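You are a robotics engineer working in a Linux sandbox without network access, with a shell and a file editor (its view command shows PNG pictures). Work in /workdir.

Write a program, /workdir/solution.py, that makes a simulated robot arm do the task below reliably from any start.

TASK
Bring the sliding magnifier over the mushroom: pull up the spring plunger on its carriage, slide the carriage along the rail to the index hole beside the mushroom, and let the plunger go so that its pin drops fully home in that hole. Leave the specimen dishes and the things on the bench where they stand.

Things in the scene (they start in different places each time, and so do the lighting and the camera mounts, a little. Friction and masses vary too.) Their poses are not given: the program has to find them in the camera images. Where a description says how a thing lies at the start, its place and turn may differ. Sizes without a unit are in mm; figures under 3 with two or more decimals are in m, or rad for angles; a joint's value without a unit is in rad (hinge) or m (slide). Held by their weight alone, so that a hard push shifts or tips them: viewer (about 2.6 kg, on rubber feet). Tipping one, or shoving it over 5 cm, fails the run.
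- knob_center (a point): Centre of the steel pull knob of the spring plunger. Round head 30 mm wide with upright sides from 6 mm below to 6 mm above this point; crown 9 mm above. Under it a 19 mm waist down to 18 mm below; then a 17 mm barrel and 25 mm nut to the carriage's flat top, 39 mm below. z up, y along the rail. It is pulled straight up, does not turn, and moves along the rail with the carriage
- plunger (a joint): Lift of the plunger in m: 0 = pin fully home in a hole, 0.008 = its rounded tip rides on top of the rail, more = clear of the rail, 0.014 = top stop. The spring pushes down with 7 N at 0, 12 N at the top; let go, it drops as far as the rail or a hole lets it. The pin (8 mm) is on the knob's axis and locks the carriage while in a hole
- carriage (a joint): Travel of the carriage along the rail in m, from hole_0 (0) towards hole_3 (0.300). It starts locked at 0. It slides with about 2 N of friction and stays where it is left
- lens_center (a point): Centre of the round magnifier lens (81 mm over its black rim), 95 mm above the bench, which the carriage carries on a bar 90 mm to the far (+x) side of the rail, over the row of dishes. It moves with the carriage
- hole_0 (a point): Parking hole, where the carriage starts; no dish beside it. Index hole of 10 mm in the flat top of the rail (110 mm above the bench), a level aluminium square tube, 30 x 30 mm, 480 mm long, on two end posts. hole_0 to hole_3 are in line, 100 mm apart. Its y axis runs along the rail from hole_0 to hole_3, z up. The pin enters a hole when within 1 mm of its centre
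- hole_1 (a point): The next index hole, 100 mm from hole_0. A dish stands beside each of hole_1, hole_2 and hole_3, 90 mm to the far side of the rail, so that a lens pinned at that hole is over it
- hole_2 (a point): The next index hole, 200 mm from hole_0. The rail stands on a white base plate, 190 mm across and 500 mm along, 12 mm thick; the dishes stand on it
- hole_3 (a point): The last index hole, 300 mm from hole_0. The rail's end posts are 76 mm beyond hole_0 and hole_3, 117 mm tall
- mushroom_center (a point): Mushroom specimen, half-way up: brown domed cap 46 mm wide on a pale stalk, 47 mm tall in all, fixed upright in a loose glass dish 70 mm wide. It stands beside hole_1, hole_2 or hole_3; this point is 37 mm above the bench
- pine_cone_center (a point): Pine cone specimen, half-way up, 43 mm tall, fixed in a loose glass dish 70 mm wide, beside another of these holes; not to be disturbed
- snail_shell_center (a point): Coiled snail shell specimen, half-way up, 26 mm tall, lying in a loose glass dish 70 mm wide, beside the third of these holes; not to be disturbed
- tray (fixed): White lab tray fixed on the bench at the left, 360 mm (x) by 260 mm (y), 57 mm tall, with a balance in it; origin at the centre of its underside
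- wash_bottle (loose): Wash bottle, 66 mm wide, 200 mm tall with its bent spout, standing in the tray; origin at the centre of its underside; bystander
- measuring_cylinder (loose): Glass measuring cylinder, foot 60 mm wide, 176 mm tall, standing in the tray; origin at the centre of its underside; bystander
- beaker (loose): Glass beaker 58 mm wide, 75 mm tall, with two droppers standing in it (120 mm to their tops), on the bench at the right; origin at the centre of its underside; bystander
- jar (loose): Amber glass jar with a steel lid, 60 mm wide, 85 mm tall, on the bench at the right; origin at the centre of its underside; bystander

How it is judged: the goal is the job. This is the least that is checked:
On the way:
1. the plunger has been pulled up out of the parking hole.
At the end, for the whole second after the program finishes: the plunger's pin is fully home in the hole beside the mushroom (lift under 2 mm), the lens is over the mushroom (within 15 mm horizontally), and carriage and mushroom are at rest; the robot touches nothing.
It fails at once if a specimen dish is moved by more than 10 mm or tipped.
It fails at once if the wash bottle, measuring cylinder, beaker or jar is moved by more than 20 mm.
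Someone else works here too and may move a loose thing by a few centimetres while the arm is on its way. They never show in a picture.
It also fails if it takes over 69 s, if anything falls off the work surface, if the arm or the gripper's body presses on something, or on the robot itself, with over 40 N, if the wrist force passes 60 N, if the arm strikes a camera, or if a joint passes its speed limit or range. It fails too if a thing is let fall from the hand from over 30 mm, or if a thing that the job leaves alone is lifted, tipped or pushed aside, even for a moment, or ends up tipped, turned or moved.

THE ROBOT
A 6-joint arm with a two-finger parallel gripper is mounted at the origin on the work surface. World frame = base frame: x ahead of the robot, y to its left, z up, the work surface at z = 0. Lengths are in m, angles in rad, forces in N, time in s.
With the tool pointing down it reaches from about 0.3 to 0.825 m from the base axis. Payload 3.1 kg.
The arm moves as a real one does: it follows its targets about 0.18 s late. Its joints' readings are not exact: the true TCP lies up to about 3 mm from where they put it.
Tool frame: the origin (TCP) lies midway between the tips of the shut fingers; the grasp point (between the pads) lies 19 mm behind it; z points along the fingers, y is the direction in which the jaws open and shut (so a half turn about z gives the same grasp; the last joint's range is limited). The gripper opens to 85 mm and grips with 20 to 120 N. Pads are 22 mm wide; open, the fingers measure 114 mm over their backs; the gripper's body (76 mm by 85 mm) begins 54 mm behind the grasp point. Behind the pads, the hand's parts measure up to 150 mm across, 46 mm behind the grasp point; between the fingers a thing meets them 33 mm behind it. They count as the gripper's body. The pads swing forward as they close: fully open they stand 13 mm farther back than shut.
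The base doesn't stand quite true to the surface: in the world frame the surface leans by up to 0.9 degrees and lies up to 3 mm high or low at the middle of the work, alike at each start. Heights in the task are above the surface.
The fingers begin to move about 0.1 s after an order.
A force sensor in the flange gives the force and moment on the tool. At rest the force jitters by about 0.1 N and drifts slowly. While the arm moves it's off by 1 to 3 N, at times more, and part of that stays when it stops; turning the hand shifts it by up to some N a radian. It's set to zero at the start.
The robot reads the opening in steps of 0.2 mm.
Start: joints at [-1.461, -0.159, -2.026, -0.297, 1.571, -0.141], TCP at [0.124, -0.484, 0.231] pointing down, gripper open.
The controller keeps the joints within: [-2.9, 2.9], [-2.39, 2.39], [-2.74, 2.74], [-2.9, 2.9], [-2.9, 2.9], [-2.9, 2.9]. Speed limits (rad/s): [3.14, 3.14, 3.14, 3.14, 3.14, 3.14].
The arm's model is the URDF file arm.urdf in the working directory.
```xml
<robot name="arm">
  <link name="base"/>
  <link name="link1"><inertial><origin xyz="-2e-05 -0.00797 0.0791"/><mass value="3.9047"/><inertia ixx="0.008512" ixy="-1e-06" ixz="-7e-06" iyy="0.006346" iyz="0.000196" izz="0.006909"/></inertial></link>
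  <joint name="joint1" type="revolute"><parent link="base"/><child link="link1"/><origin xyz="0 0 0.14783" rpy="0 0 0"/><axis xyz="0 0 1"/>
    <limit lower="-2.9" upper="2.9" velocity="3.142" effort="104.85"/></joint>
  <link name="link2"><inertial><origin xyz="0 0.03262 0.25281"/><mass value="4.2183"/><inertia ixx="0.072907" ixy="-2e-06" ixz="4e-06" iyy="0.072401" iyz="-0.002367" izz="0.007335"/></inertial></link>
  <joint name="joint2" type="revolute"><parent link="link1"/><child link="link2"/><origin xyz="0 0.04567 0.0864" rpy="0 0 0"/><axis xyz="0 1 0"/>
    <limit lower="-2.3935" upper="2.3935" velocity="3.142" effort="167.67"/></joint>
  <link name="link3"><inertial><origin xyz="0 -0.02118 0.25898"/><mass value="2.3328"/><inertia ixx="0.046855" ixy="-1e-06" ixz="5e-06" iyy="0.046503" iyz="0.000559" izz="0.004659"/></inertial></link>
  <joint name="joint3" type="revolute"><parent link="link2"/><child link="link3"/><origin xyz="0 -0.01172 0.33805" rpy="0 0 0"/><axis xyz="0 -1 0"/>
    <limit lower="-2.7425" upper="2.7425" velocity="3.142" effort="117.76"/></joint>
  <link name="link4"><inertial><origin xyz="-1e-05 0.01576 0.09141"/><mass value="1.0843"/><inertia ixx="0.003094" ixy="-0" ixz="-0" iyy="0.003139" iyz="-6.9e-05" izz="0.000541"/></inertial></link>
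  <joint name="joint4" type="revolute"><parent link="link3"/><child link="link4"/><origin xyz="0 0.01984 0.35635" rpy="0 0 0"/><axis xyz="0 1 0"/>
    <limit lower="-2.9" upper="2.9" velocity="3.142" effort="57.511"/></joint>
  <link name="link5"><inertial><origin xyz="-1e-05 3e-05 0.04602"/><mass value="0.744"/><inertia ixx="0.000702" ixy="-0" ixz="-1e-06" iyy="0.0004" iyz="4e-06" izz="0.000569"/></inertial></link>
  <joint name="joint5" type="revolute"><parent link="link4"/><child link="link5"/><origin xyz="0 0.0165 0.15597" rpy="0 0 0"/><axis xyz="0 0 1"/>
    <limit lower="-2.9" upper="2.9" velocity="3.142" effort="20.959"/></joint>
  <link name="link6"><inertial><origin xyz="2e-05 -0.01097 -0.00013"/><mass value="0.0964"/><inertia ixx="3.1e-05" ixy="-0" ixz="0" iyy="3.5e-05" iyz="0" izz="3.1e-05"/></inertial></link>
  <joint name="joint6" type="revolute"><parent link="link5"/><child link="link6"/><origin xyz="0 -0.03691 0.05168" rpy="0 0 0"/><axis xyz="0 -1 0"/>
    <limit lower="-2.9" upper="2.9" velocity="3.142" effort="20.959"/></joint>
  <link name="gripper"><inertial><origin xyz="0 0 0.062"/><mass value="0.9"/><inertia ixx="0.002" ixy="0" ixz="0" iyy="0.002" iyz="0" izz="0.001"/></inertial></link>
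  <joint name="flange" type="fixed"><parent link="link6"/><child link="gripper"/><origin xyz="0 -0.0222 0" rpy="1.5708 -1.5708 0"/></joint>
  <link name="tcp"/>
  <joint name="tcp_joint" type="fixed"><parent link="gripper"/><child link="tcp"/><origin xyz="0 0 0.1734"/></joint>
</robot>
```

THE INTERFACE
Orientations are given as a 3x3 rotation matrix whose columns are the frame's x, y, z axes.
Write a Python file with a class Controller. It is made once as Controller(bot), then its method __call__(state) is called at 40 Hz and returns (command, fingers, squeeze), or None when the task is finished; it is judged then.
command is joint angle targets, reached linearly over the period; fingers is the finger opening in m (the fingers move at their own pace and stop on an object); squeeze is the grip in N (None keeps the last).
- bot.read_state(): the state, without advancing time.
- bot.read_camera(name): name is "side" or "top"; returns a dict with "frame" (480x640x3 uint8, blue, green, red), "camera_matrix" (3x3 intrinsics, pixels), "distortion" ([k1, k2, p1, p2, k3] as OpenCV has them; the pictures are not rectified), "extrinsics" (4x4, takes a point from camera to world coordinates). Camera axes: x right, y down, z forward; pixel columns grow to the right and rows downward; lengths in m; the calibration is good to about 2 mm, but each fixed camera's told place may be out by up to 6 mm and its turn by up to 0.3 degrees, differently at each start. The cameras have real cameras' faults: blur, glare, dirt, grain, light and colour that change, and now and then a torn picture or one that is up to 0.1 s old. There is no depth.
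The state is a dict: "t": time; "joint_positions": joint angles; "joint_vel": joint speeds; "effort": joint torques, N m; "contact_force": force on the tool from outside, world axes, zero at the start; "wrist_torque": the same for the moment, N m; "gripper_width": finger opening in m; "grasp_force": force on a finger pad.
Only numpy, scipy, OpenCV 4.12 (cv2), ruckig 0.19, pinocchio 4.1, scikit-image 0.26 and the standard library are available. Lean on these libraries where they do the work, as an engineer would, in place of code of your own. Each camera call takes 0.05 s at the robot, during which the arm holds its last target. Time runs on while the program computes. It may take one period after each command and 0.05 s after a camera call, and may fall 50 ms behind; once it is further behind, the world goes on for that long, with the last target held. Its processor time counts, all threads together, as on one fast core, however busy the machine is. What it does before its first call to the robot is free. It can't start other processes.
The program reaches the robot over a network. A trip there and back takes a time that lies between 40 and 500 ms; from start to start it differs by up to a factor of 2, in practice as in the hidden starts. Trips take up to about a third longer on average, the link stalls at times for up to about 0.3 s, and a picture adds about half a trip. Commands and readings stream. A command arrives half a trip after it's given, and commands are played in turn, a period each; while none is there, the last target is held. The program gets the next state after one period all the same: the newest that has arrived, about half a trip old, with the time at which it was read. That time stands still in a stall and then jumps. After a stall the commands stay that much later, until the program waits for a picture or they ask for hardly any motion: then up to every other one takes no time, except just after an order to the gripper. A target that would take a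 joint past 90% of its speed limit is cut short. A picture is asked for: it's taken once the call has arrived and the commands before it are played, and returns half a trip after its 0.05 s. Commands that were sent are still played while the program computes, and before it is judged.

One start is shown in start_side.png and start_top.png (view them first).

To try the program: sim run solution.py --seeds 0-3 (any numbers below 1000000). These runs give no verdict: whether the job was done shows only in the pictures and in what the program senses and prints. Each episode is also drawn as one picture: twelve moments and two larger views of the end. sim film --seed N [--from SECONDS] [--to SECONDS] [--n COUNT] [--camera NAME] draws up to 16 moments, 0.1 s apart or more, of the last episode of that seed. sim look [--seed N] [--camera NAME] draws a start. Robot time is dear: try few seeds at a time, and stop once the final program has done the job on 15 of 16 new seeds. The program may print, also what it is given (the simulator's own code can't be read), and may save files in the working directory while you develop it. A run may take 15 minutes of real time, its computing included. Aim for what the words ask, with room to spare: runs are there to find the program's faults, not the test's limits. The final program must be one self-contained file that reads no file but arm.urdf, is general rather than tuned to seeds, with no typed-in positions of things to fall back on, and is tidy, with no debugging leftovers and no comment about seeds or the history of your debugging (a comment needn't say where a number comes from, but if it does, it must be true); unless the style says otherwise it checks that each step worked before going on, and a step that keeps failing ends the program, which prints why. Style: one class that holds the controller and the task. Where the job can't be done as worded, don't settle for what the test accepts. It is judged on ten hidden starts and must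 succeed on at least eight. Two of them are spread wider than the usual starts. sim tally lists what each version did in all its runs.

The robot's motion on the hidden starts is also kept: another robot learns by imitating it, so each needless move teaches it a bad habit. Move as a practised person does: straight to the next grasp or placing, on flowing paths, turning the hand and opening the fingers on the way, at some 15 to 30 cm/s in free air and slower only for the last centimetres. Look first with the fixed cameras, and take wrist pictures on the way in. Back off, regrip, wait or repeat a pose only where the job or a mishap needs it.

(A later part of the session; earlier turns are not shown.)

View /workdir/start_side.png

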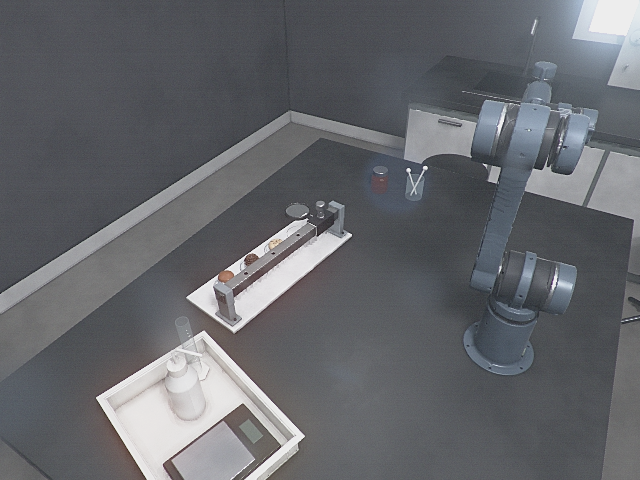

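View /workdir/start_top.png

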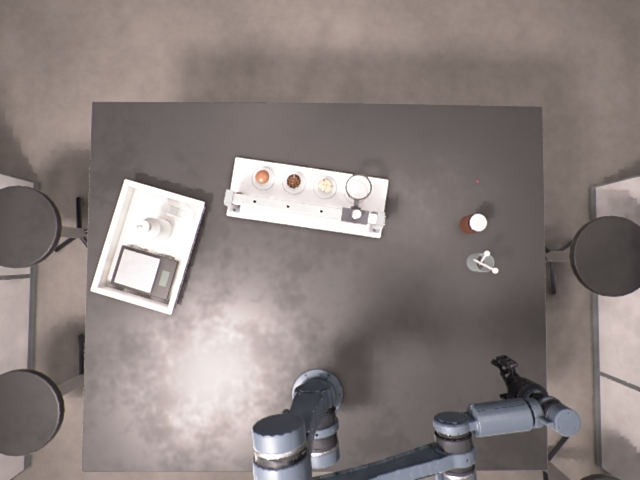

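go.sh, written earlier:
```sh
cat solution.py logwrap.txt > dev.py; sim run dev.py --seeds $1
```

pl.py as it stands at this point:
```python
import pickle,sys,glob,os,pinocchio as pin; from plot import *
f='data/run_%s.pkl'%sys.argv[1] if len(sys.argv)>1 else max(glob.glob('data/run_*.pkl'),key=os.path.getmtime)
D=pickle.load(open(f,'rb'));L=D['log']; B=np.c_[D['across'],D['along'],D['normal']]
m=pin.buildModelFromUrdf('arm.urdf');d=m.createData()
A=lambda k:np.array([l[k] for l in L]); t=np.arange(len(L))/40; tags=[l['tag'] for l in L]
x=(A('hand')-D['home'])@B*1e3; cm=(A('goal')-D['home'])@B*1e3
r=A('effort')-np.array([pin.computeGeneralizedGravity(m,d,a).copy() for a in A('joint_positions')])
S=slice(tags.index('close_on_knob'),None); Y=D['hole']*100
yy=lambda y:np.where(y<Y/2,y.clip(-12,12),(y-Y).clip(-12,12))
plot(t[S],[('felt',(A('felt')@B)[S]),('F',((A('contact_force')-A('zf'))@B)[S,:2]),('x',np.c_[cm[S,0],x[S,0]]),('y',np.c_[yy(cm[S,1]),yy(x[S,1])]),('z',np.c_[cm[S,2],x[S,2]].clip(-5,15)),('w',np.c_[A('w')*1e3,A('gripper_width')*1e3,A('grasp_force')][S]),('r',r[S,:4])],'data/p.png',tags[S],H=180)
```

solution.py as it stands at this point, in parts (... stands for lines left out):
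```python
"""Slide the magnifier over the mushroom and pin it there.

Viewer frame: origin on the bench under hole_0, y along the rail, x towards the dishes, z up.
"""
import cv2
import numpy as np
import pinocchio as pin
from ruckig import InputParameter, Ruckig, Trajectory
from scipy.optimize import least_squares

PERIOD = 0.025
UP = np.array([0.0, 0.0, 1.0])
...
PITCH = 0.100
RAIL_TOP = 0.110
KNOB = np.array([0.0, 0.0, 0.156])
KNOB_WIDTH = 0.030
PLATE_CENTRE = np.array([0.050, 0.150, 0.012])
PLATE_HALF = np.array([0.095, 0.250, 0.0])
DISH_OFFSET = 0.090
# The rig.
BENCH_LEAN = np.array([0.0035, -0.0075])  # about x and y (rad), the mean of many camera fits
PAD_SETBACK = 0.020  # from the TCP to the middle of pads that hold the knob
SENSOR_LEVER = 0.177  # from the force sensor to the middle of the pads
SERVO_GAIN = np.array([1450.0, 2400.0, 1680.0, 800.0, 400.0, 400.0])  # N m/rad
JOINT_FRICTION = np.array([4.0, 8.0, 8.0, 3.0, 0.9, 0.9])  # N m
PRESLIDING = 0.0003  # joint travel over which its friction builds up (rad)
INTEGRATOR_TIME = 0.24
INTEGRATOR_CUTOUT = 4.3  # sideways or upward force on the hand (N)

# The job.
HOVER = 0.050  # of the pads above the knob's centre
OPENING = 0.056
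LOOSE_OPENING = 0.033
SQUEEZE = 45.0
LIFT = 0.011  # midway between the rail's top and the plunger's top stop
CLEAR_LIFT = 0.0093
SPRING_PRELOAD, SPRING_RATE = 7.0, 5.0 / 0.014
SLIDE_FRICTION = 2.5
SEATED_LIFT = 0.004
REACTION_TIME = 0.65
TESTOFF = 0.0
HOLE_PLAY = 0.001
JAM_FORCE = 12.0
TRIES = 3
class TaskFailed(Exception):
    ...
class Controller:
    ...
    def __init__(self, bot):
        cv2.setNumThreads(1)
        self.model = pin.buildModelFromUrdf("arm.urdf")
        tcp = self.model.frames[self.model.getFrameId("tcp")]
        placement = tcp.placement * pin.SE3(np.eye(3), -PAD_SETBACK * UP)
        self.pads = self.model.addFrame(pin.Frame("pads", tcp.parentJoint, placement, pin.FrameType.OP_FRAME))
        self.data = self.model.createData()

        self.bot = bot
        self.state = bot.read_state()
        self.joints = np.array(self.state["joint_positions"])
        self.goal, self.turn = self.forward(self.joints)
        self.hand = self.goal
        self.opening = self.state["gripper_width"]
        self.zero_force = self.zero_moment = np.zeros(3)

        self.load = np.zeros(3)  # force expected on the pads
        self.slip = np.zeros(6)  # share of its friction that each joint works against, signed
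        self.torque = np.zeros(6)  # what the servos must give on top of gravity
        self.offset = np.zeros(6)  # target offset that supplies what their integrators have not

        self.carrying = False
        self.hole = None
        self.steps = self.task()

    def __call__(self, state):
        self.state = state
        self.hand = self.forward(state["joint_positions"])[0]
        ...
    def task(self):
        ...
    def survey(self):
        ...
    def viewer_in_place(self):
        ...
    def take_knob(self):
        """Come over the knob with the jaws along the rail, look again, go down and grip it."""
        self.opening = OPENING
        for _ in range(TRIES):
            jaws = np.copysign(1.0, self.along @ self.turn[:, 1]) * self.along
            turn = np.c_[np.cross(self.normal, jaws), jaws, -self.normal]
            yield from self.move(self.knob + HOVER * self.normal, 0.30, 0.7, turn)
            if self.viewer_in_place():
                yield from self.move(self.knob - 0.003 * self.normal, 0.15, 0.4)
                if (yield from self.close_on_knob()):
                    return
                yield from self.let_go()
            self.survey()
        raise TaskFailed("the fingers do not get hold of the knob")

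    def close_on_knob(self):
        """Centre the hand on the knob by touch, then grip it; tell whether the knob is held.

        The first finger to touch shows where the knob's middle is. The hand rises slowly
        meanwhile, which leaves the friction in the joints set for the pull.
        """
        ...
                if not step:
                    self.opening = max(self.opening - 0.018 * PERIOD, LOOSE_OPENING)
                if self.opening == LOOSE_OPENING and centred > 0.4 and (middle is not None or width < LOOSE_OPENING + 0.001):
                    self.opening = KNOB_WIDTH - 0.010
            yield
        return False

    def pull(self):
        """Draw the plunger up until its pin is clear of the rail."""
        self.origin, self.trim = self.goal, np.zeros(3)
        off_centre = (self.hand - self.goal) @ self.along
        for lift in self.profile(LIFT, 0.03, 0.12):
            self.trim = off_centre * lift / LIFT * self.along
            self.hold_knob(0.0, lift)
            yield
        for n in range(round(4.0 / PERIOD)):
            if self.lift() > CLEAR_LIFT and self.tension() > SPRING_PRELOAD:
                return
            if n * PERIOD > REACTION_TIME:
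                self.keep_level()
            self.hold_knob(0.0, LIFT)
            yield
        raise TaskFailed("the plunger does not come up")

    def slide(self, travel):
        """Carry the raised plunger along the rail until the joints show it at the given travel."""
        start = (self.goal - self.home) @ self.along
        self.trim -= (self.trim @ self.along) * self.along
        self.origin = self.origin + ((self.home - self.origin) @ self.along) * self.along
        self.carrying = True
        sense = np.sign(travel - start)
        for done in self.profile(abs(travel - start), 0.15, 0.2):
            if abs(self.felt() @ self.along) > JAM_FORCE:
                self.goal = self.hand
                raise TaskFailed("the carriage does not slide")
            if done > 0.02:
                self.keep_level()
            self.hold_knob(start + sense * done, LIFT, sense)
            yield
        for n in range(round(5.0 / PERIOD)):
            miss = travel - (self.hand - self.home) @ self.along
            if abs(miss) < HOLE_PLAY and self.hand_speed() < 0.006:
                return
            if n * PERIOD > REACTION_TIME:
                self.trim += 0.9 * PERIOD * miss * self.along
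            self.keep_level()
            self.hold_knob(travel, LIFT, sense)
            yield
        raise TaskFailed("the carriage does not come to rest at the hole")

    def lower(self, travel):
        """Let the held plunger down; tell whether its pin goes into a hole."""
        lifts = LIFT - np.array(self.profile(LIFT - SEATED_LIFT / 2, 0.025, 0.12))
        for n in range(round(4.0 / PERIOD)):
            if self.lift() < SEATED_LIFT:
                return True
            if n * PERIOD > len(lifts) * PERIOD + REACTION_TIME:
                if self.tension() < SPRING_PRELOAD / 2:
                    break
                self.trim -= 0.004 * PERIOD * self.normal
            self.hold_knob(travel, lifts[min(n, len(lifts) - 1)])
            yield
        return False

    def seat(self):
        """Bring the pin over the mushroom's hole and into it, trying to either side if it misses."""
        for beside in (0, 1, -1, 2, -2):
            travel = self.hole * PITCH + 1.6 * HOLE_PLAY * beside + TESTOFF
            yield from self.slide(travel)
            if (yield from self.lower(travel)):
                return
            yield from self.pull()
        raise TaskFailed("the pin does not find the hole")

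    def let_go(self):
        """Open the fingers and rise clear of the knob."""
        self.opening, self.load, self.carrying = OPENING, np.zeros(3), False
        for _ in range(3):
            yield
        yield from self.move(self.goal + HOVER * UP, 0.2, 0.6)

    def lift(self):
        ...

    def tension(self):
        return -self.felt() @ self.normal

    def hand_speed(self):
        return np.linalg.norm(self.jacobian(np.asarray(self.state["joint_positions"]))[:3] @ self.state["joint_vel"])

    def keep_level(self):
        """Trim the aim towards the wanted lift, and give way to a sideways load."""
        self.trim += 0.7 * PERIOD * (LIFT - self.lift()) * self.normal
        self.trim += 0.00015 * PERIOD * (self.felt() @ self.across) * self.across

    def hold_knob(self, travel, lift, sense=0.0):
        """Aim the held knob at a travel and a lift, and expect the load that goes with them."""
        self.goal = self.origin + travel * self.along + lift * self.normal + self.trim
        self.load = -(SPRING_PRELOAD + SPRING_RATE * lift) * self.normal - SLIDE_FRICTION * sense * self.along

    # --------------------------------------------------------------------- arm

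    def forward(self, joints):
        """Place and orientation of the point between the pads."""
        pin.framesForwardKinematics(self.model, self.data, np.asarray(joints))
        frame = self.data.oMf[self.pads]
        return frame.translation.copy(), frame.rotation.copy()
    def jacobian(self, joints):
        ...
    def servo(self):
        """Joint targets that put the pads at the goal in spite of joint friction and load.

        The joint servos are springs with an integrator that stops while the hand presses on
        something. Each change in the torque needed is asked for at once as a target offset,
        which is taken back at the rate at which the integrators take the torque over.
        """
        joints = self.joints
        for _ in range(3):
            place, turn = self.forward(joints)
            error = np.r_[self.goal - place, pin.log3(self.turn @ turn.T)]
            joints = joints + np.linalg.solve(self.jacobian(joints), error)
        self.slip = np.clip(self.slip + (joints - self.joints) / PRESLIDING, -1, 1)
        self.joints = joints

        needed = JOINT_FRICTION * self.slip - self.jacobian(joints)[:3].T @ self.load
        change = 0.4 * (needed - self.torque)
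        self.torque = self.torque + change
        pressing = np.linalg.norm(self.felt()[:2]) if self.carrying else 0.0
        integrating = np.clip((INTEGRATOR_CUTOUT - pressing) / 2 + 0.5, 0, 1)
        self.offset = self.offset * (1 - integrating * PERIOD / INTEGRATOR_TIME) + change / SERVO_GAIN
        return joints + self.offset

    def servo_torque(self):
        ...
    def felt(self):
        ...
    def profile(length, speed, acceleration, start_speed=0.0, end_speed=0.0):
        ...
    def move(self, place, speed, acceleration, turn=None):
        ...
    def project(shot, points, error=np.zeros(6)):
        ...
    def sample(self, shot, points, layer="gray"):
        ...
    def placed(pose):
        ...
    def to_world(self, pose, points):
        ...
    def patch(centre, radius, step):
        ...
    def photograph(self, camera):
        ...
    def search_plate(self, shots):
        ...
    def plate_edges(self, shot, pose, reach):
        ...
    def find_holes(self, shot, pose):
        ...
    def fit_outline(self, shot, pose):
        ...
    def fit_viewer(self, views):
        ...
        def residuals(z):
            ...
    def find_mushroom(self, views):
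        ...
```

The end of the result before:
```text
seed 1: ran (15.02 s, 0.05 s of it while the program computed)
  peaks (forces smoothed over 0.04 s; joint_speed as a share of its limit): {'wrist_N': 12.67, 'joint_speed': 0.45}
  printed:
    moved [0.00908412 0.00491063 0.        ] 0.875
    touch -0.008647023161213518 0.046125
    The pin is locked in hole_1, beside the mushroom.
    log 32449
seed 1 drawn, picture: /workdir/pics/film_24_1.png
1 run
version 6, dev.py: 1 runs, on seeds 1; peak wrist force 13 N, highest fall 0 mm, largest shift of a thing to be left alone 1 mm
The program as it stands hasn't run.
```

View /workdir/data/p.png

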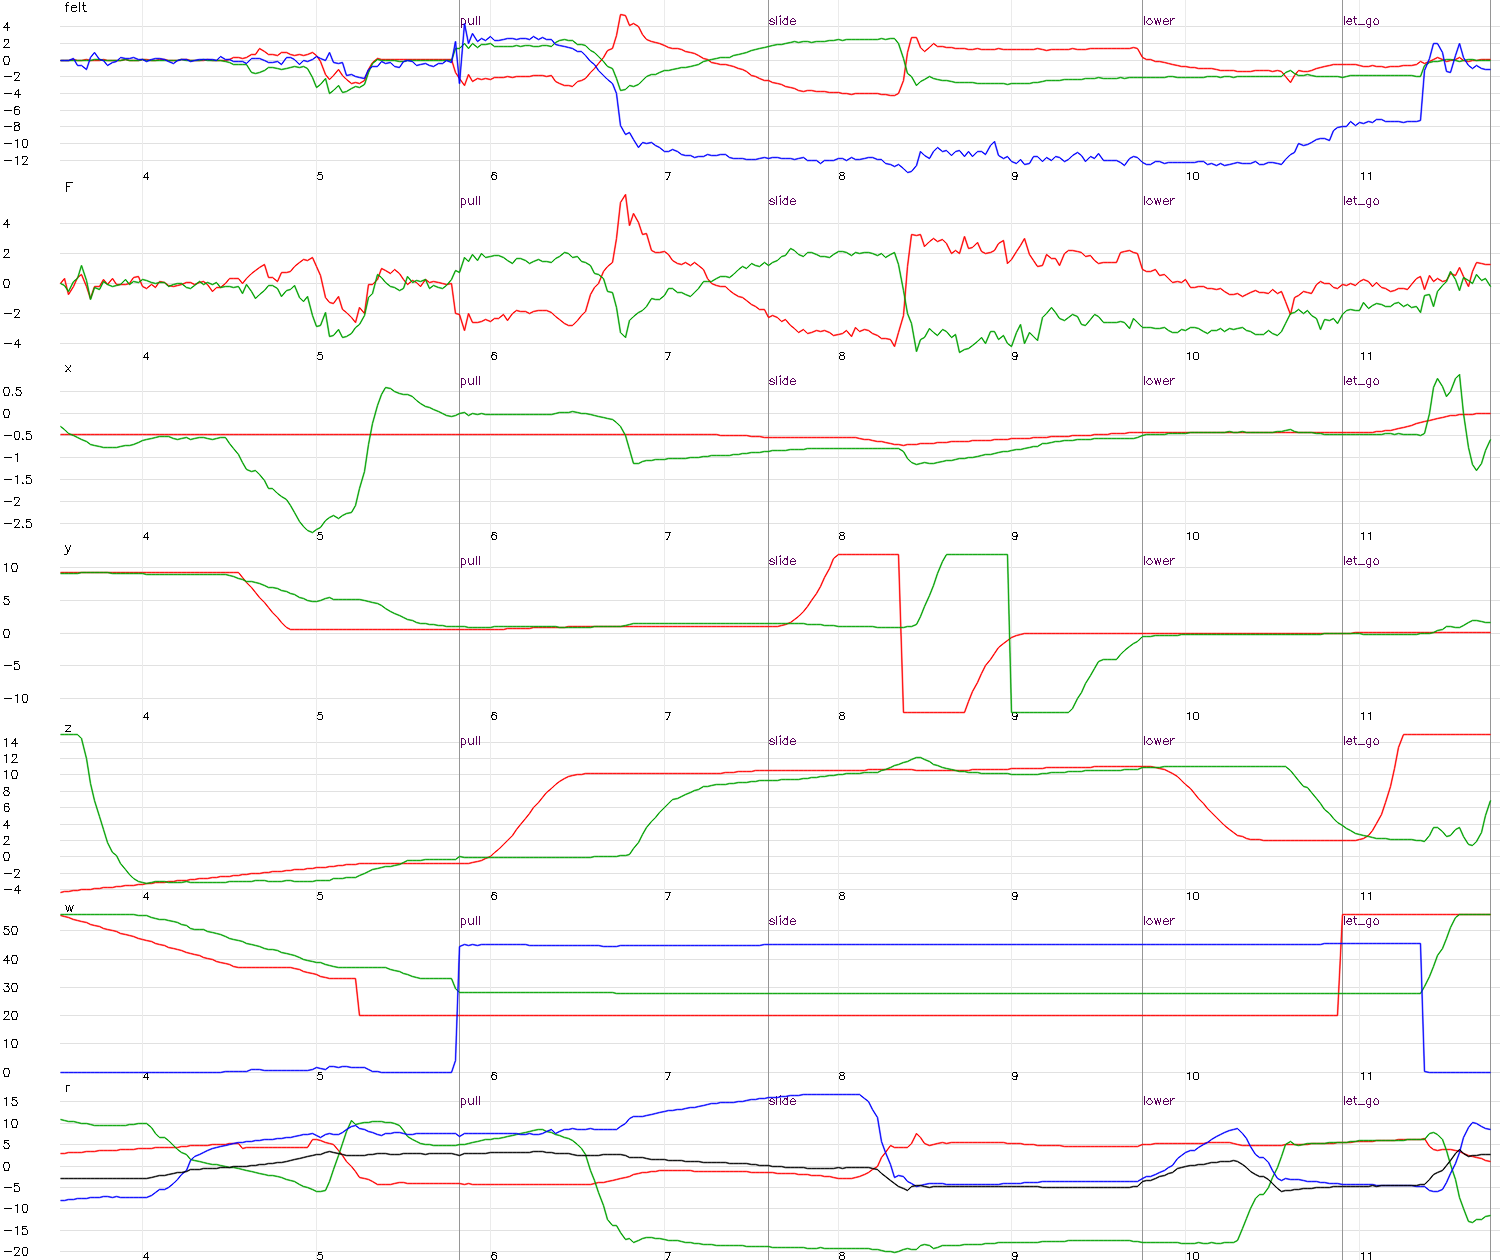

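```bash
cd /workdir; python - <<'E'
s=open('solution.py').read()
a=s.index('    def pull'); b=s.index('    def lower')
s=s[:a]+'''    def pull(self):
        """Draw the plunger up until its pin is clear of the rail."""
        rise = LIFT - self.lift()
        step = rise * self.normal + ((self.hand - self.goal) * [1, 1, 1]) @ self.along * self.along
        step += ((self.hand - self.goal) @ self.normal) * self.normal
        start = self.goal
        for done in self.profile(rise, 0.03, 0.12):
            self.goal = start + done / rise * step
            self.expect_load(LIFT - rise + done)
            yield
        for n in range(round(4.0 / PERIOD)):
            if self.lift() > CLEAR_LIFT and self.tension() > SPRING_PRELOAD:
                return
            if n * PERIOD > REACTION_TIME:
                self.keep_level()
            yield
        raise TaskFailed("the plunger does not come up")

    def slide(self, travel):
        """Carry the raised plunger along the rail until the joints show it at the given travel."""
        way = travel - (self.goal - self.home) @ self.along
        self.carrying = True
        self.expect_load(LIFT, np.sign(way))
        places = self.profile(abs(way), 0.15, 0.2)
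        for done, step in zip(places, np.diff(places, prepend=0.0)):
            if abs(self.felt() @ self.along) > JAM_FORCE:
                self.goal = self.hand
                raise TaskFailed("the carriage does not slide")
            if done > 0.02:
                self.keep_level()
            self.goal = self.goal + np.sign(way) * step * self.along
            yield
        for n in range(round(5.0 / PERIOD)):
            miss = travel - (self.hand - self.home) @ self.along
            if abs(miss) < HOLE_PLAY and self.hand_speed() < 0.012:
                return
            if n * PERIOD > REACTION_TIME:
                self.goal = self.goal + 0.9 * PERIOD * miss * self.along
            self.keep_level()
            yield
        raise TaskFailed("the carriage does not come to rest at the hole")

    def lower(self):
        """Let the held plunger down; tell whether its pin goes into a hole."""
        start = self.goal
        for done in self.profile(LIFT - SEATED_LIFT / 2, 0.025, 0.12):
            self.goal = start - done * self.normal
            self.expect_load(LIFT - done)
            yield
        for n in range(round(3.0 / PERIOD)):
            if self.lift() < SEATED_LIFT:
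                return True
            if n * PERIOD > REACTION_TIME:
                if self.tension() < SPRING_PRELOAD / 2:
                    break
                self.goal = self.goal - 0.004 * PERIOD * self.normal
            yield
        return False

'''+s[s.index('    def seat'):]
s=s.replace('''        rise = LIFT - self.lift()
        step = rise * self.normal + ((self.hand - self.goal) * [1, 1, 1]) @ self.along * self.along
        step += ((self.hand - self.goal) @ self.normal) * self.normal
        start = self.goal
''','''        start, self.carrying = self.goal, False
        rise = LIFT - (start - self.home) @ self.normal
        step = rise * self.normal + ((self.hand - start) @ self.along) * self.along
''').replace("self.lower(travel)","self.lower()")
a=s.index('    def keep_level'); b=s.index('    # --------------------------------------------------------------------- arm')
s=s[:a]+'''    def keep_level(self):
        """Trim the goal towards the wanted lift, and give way to a load across the rail."""
        self.goal = self.goal + PERIOD * (0.7 * (LIFT - self.lift()) * self.normal
                                          + 0.00015 * (self.felt() @ self.across) * self.across)

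    def expect_load(self, lift, sense=0.0):
        """Expect the spring's pull at this lift, and the drag of sliding in this sense."""
        self.load = -(SPRING_PRELOAD + SPRING_RATE * max(lift, 0.0)) * self.normal - SLIDE_FRICTION * sense * self.along

'''+s[b:]
open('solution.py','w').write(s)
E
cat > st.py <<'E'
import pickle,sys,glob,os,numpy as np
np.set_printoptions(precision=1,suppress=True,linewidth=220)
for f in sorted(glob.glob('data/run_*.pkl'),key=os.path.getmtime)[-int(sys.argv[1]):]:
    D=pickle.load(open(f,'rb'));L=D['log']
    if D['home'] is None: print(f,'no grasp'); continue
    B=np.c_[D['across'],D['along'],D['normal']]
    A=lambda k:np.array([l[k] for l in L]); tg=np.array([l['tag'] for l in L])
    x=(A('hand')-D['home'])@B*1e3; F=A('felt')@B; held=(A('grasp_force')>30); cl=(tg=='close_on_knob')&(A('gripper_width')<.052)
    mv=held&(x[:,1]>4)&(x[:,1]<D['hole']*100-3)
    if not mv.any(): print(f,'no slide'); continue
    last=np.where(held)[0][-1]; seq=[(a,int(n)) for a,n in zip(*(lambda i:(tg[i],np.diff(np.r_[i,len(tg)])))(np.r_[0,np.where(tg[1:]!=tg[:-1])[0]+1]))]
    print(f[9:14],'h',D['hole'],'knob',D['knob'][:2]*1e3,'yaw %.0f'%np.degrees(np.arctan2(*D['across'][1::-1])),'err %.1f'%((D['home']-D['knob'])@D['along']*1e3),'closeF %.1f'%np.linalg.norm(F[cl,:2],axis=1).max(),'w %.1f'%(A('gripper_width')[held].mean()*1e3),
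      'Fx',np.array([F[held,0].min(),F[held,0].max()]),'Fy',np.array([F[held,1].min(),F[held,1].max()]),'Fz %.1f'%F[held,2].min(),np.array([F[mv,2].max()]),'lift',np.array([x[mv,2].min(),x[mv,2].max()]),'end',x[last],'%.1f'%F[last,2],' '.join('%s%.1f'%(a[:2],n/40) for a,n in seq))
E
bash go.sh 2-5; python st.py 4; sim tally | tail -2
```

```text
seed 2: ran (14.79 s, 0.06 s of it while the program computed)
  peaks (forces smoothed over 0.04 s; joint_speed as a share of its limit): {'wrist_N': 14.55, 'joint_speed': 0.22}
  printed:
    moved [ 0.12970661 -0.01445301  0.        ] 0.859375
    touch -0.006321119849519621 0.04095
    The pin is locked in hole_2, beside the mushroom.
    log 46296
seed 3: ran (15.6 s, 0.05 s of it while the program computed)
  peaks (forces smoothed over 0.04 s; joint_speed as a share of its limit): {'wrist_N': 13.95, 'joint_speed': 0.22}
  printed:
    moved [-0.36496293  2.56204681  0.        ] 0.8984375
    The pin is locked in hole_3, beside the mushroom.
    log 76515
seed 4: ran (13.17 s, 0.06 s of it while the program computed)
  peaks (forces smoothed over 0.04 s; joint_speed as a share of its limit): {'wrist_N': 12.51, 'joint_speed': 0.21}
  printed:
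    moved [-0.28874139  0.11294973  0.        ] 0.84375
    The pin is locked in hole_1, beside the mushroom.
    log 42729
seed 5: ran (14.52 s)
  peaks (forces smoothed over 0.04 s; joint_speed as a share of its limit): {'wrist_N': 13.31, 'joint_speed': 0.21}
  printed:
    moved [-0.01284675 -0.03129348  0.        ] 0.8671875
    touch -0.0026202852140944925 0.0342
    The pin is locked in hole_2, beside the mushroom.
    log 32721
seed 2 drawn, picture: /workdir/pics/film_28_2.png
seed 3 drawn, picture: /workdir/pics/film_28_3.png
seed 4 drawn, picture: /workdir/pics/film_28_4.png
seed 5 drawn, picture: /workdir/pics/film_28_5.png
4 run
42729 h 1 knob [ 470.8 -193.2] yaw -28 err -0.9 closeF 1.6 w 27.9 Fx [-9.2  5.1] Fy [-5.5  0.2] Fz -13.4 [-9.9] lift [10.6 11.2] end [  0.2 101.4   3.1] -7.9 ta3.0 cl2.3 pu1.2 sl1.9 lo1.0 le0.8 0.0
46296 h 2 knob [ 530.6 -113.4] yaw -8 err -6.8 closeF 4.6 w 27.9 Fx [-5.8  7.9] Fy [-3.5  1.2] Fz -14.5 [-11.3] lift [10.9 12.4] end [ -0.1 200.3  -0.3] -5.2 ta3.4 cl2.5 pu1.2 sl2.8 lo1.0 le0.8 0.0
32721 h 2 knob [ 465.9 -193.2] yaw -12 err -3.1 closeF 1.9 w 27.9 Fx [-6.6  5.6] Fy [-4.1  0.2] Fz -13.0 [-10.2] lift [10.6 11.5] end [  1.5 200.9   3.2] -8.4 ta3.0 cl2.6 pu1.2 sl2.7 lo1.1 le0.8 0.0
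76515 h 3 knob [ 474.3 -134.7] yaw 9 err -1.1 closeF 4.4 w 27.9 Fx [-8.3  7.9] Fy [-4.4  2.1] Fz -13.4 [-10.5] lift [10.  12.2] end [  0.8 301.7   3.1] -8.9 ta3.1 cl2.3 pu1.4 sl3.5 lo1.1 le0.8 0.0
version 7, dev.py: 4 runs, on seeds 2-5; peak wrist force 15 N, highest fall 0 mm, largest shift of a thing to be left alone 2 mm
The program as it stands hasn't run.
```

```bash
cd /workdir; python pl.py 42729; cp data/p.png data/pa.png; python pl.py 76515
```

View /workdir/data/pa.png

View /workdir/data/p.png

View /workdir/pics/film_28_3.png

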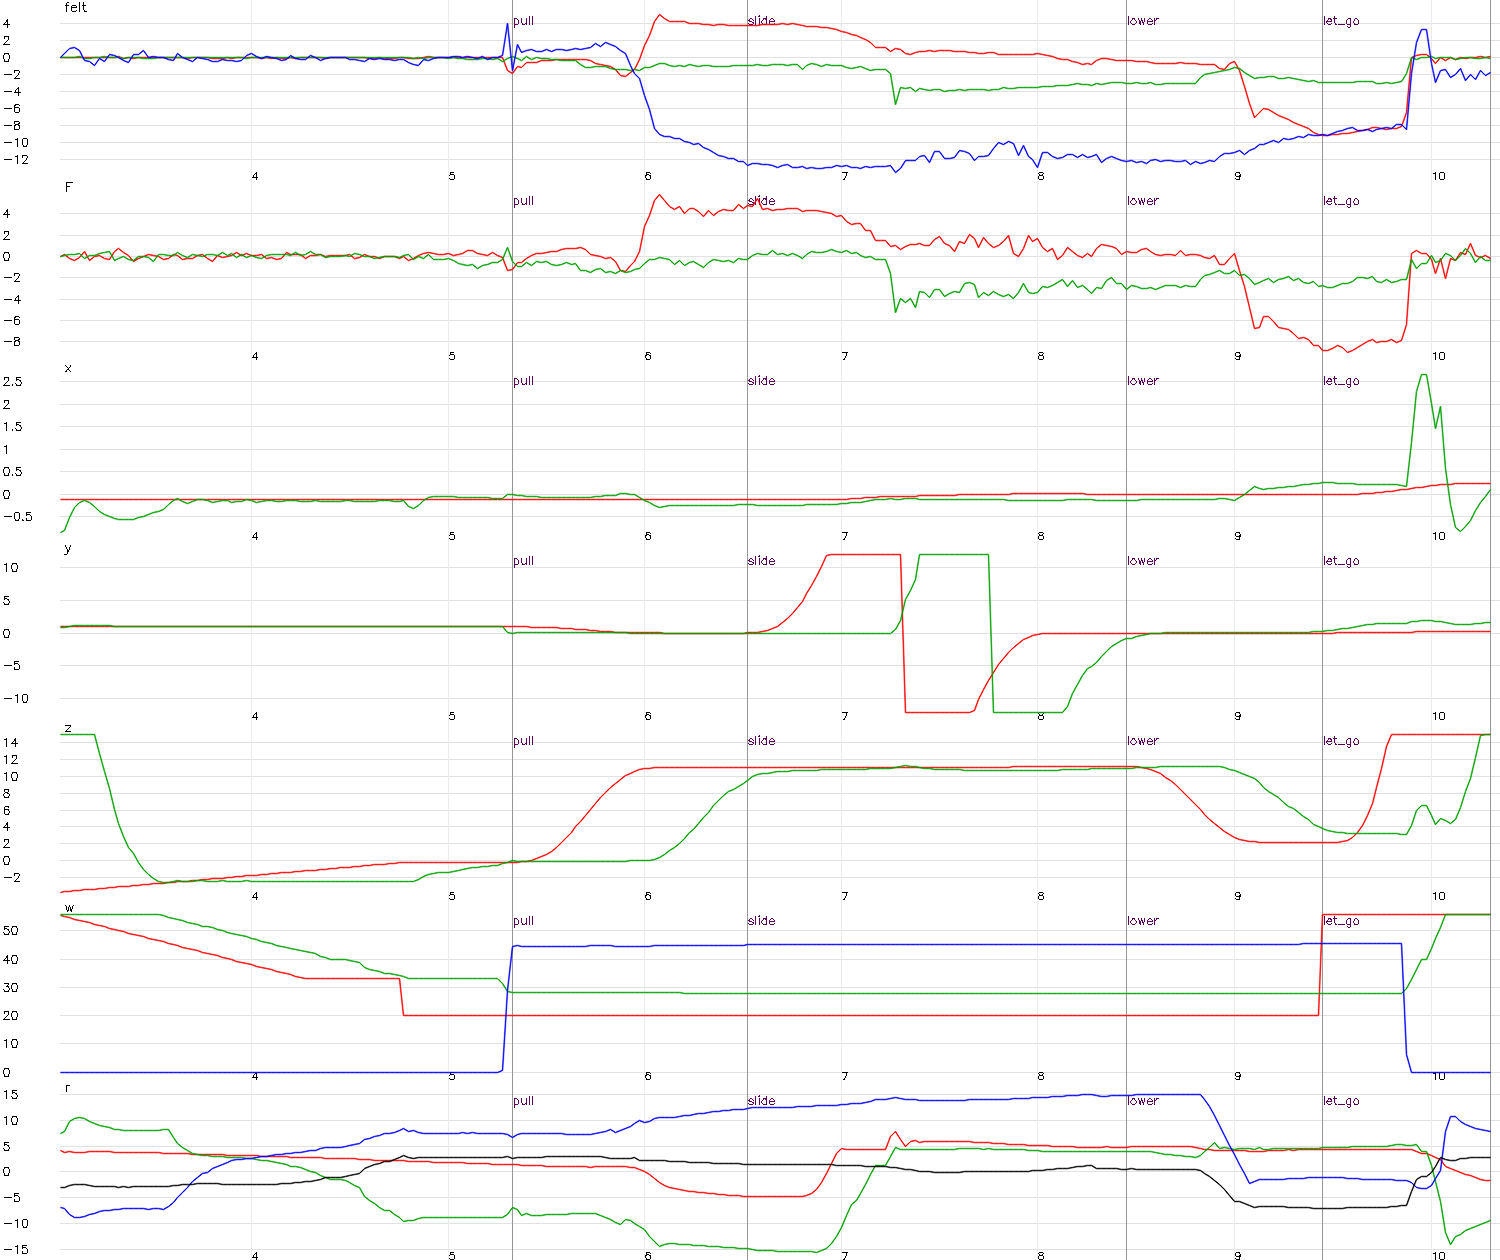

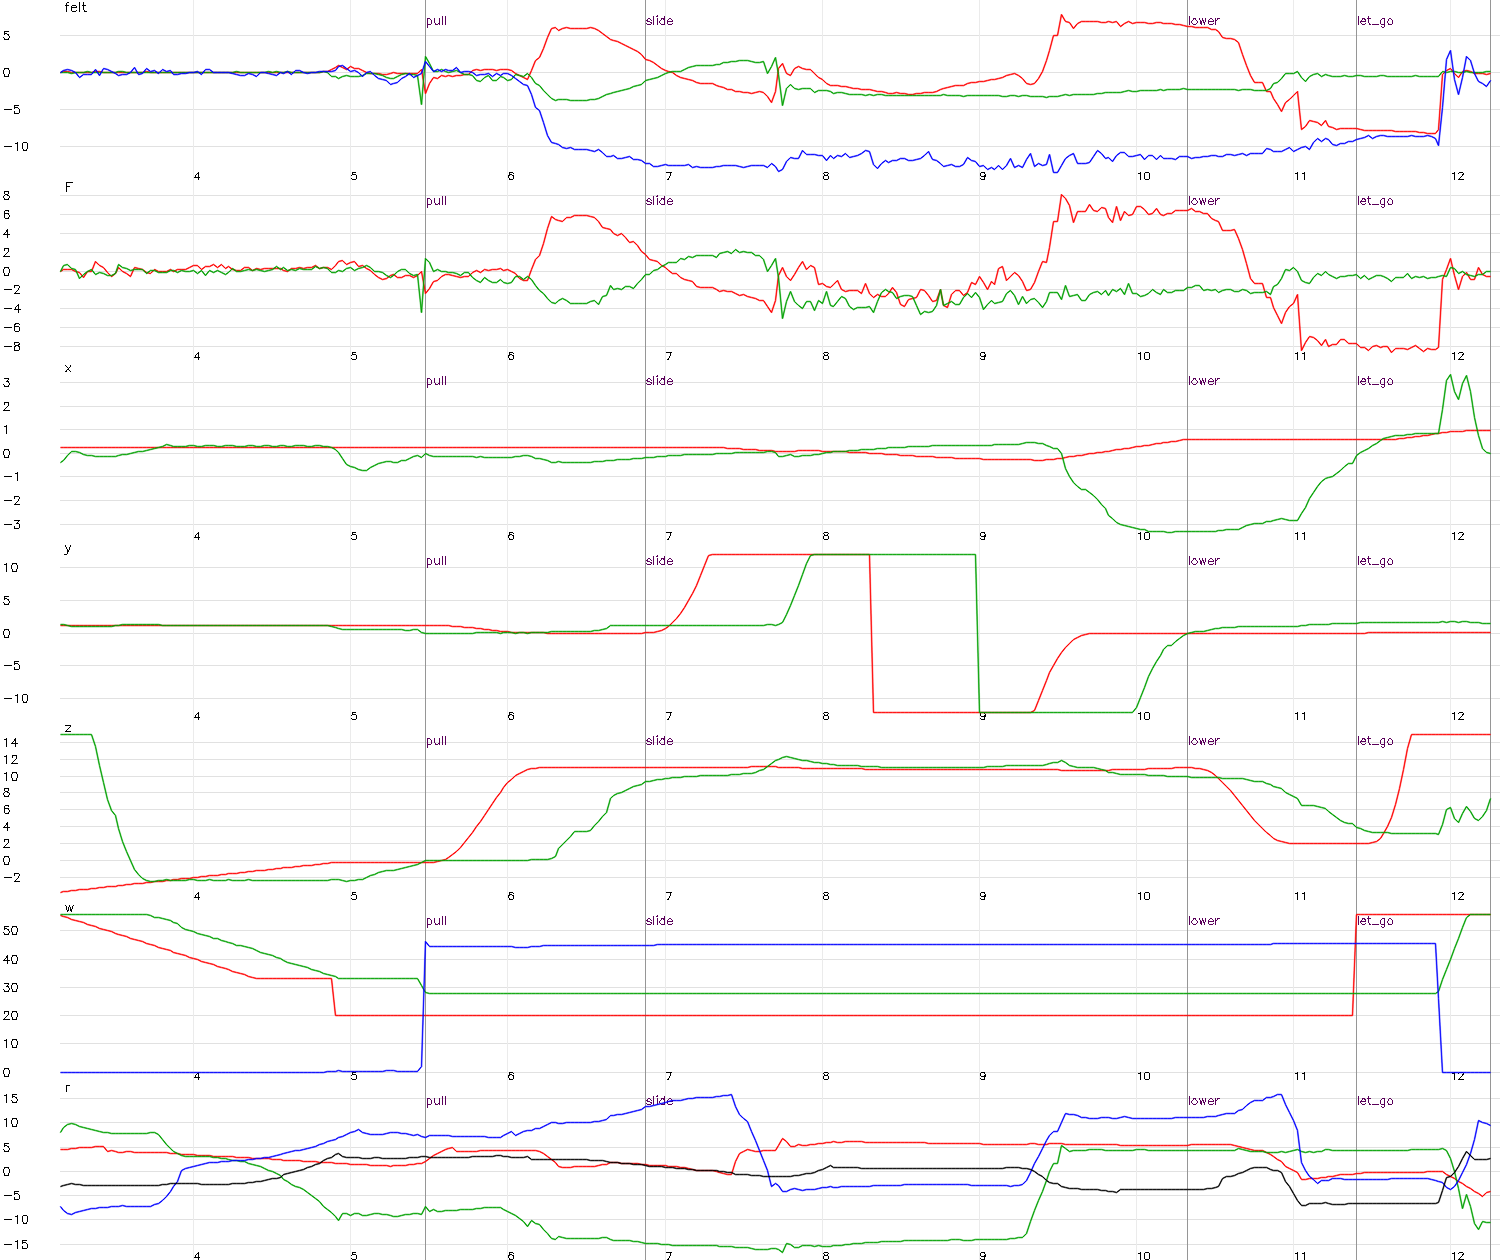

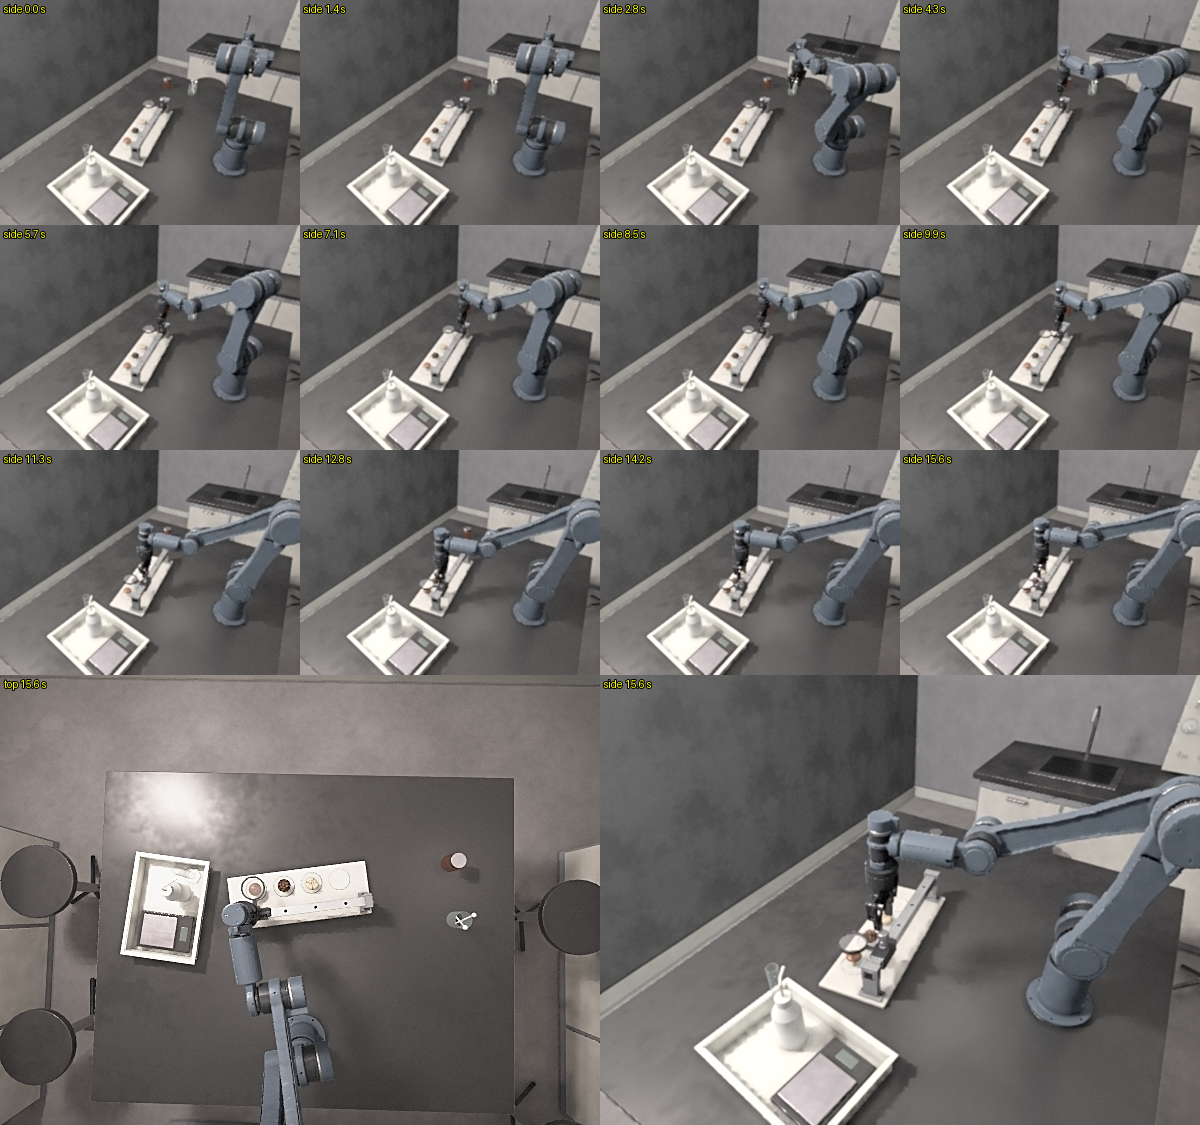

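```bash
cd /workdir; python - <<'E'
s=open('solution.py').read()
s=s.replace('''        pressing = np.linalg.norm(self.felt()[:2]) if self.carrying else 0.0
        integrating = np.clip((INTEGRATOR_CUTOUT - pressing) / 2 + 0.5, 0, 1)
        self.offset = self.offset * (1 - integrating * PERIOD / INTEGRATOR_TIME) + change / SERVO_GAIN
        return joints + self.offset
''','''        holding = self.load.any()
        pressing = np.linalg.norm(self.felt()[:2]) if holding else 0.0
        integrating = np.clip((INTEGRATOR_CUTOUT - pressing) / 2 + 0.5, 0, 1)
        kept = KEPT_SHARE * holding * change / SERVO_GAIN
        self.kept.append(kept)
        self.offset = (self.offset * (1 - integrating * PERIOD / INTEGRATOR_TIME)
                       + change / SERVO_GAIN - kept + self.kept.popleft())
        return joints + self.offset + sum(self.kept)
''')
s=s.replace("        self.carrying = False\n        self.hole","        self.kept = deque([np.zeros(6)] * round(REACTION_TIME / PERIOD))\n        self.hole")
s=s.replace("start, self.carrying = self.goal, False","start = self.goal").replace("        self.carrying = True\n","").replace("self.opening, self.load, self.carrying = OPENING, np.zeros(3), False","self.opening, self.load = OPENING, np.zeros(3)")
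s=s.replace("INTEGRATOR_TIME =","KEPT_SHARE = 0.55\nINTEGRATOR_TIME =").replace("import cv2\n","from collections import deque\n\nimport cv2\n").replace("INTEGRATOR_CUTOUT = 4.3","INTEGRATOR_CUTOUT = 4.0")
open('solution.py','w').write(s)
E
sed -i 's/off=self.offset.copy()/off=self.offset+sum(self.kept)/' logwrap.txt
cat > ve.py <<'E'
exec(open('tv.py').read().split('P=[]')[0])
import os
E=[]
for f in sorted(glob.glob('data/run_*.pkl'),key=os.path.getmtime):
    D=pickle.load(open(f,'rb'))
    if D.get('home') is None: continue
    C.bot=B({s['camera']:[s] for s in D['shots'][:2]})
    sh=[C.photograph(c) for c in ('top','side')]; p,sc=C.search_plate(sh); v=[(s,C.fit_outline(s,p)[0]) for s in sh]
    ps=[C.fit_viewer(v),C.fit_viewer(v[:1]),C.fit_viewer(v[1:])]
    e=[(D['home']-C.to_world(p,solution.KNOB))@D['along']*1e3 for p in ps]; E.append(e)
    print(f[9:14],'yaw %.0f'%np.degrees(ps[0][2]),np.array(e),'side-top x %.1f'%((C.to_world(ps[2],solution.KNOB)-C.to_world(ps[1],solution.KNOB))@D['across']*1e3))
print(np.mean(E,0),np.std(E,0))
E
bash go.sh 3-4; python st.py 2; sim tally | tail -2;  OMP_NUM_THREADS=1 python ve.py; python pl.py 76515
```

View /workdir/data/p.png

```text
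seed 3: ran (15.37 s, 0.05 s of it while the program computed)
  peaks (forces smoothed over 0.04 s; joint_speed as a share of its limit): {'wrist_N': 13.83, 'joint_speed': 0.22}
  printed:
    moved [-0.36496293  2.56204681  0.        ] 0.8984375
    The pin is locked in hole_3, beside the mushroom.
    log 76515
seed 4: ran (13.15 s, 0.06 s of it while the program computed)
  peaks (forces smoothed over 0.04 s; joint_speed as a share of its limit): {'wrist_N': 13.51, 'joint_speed': 0.21}
  printed:
    moved [-0.28874139  0.11294973  0.        ] 0.84375
    The pin is locked in hole_1, beside the mushroom.
    log 42729
seed 3 drawn, picture: /workdir/pics/film_30_3.png
seed 4 drawn, picture: /workdir/pics/film_30_4.png
2 run
42729 h 1 knob [ 470.8 -193.2] yaw -28 err -0.9 closeF 1.6 w 27.9 Fx [-6.6  7.9] Fy [-5.2  0.3] Fz -13.1 [-10.] lift [10.9 11.5] end [ -0.6 100.6   1.4] -7.5 ta3.0 cl2.3 pu1.1 sl2.0 lo0.9 le0.8 0.0
76515 h 3 knob [ 474.3 -134.7] yaw 9 err -1.1 closeF 4.4 w 27.9 Fx [-7.3  8.1] Fy [-3.7  2.3] Fz -13.4 [-9.8] lift [ 8.9 11.2] end [  0.9 301.4   0.6] -7.0 ta3.1 cl2.3 pu1.2 sl3.5 lo1.0 le0.8 0.0
version 8, dev.py: 2 runs, on seeds 3-4; peak wrist force 14 N, highest fall 0 mm, largest shift of a thing to be left alone 1 mm
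The program as it stands hasn't run.
09257 yaw -30 [-3.41 -5.01 -4.23] side-top x -10.8
32449 yaw 17 [ -9.15 -10.89  -6.09] side-top x -1.7
46296 yaw -8 [ -6.82  -3.92 -10.38] side-top x 0.5
32721 yaw -12 [-3.12 -2.03 -5.81] side-top x -0.8
42729 yaw -28 [-0.92  2.01 -5.51] side-top x -0.7
76515 yaw 9 [-1.14  2.24 -5.91] side-top x -2.5
[-4.09 -2.93 -6.32] [2.98 4.48 1.91]
```

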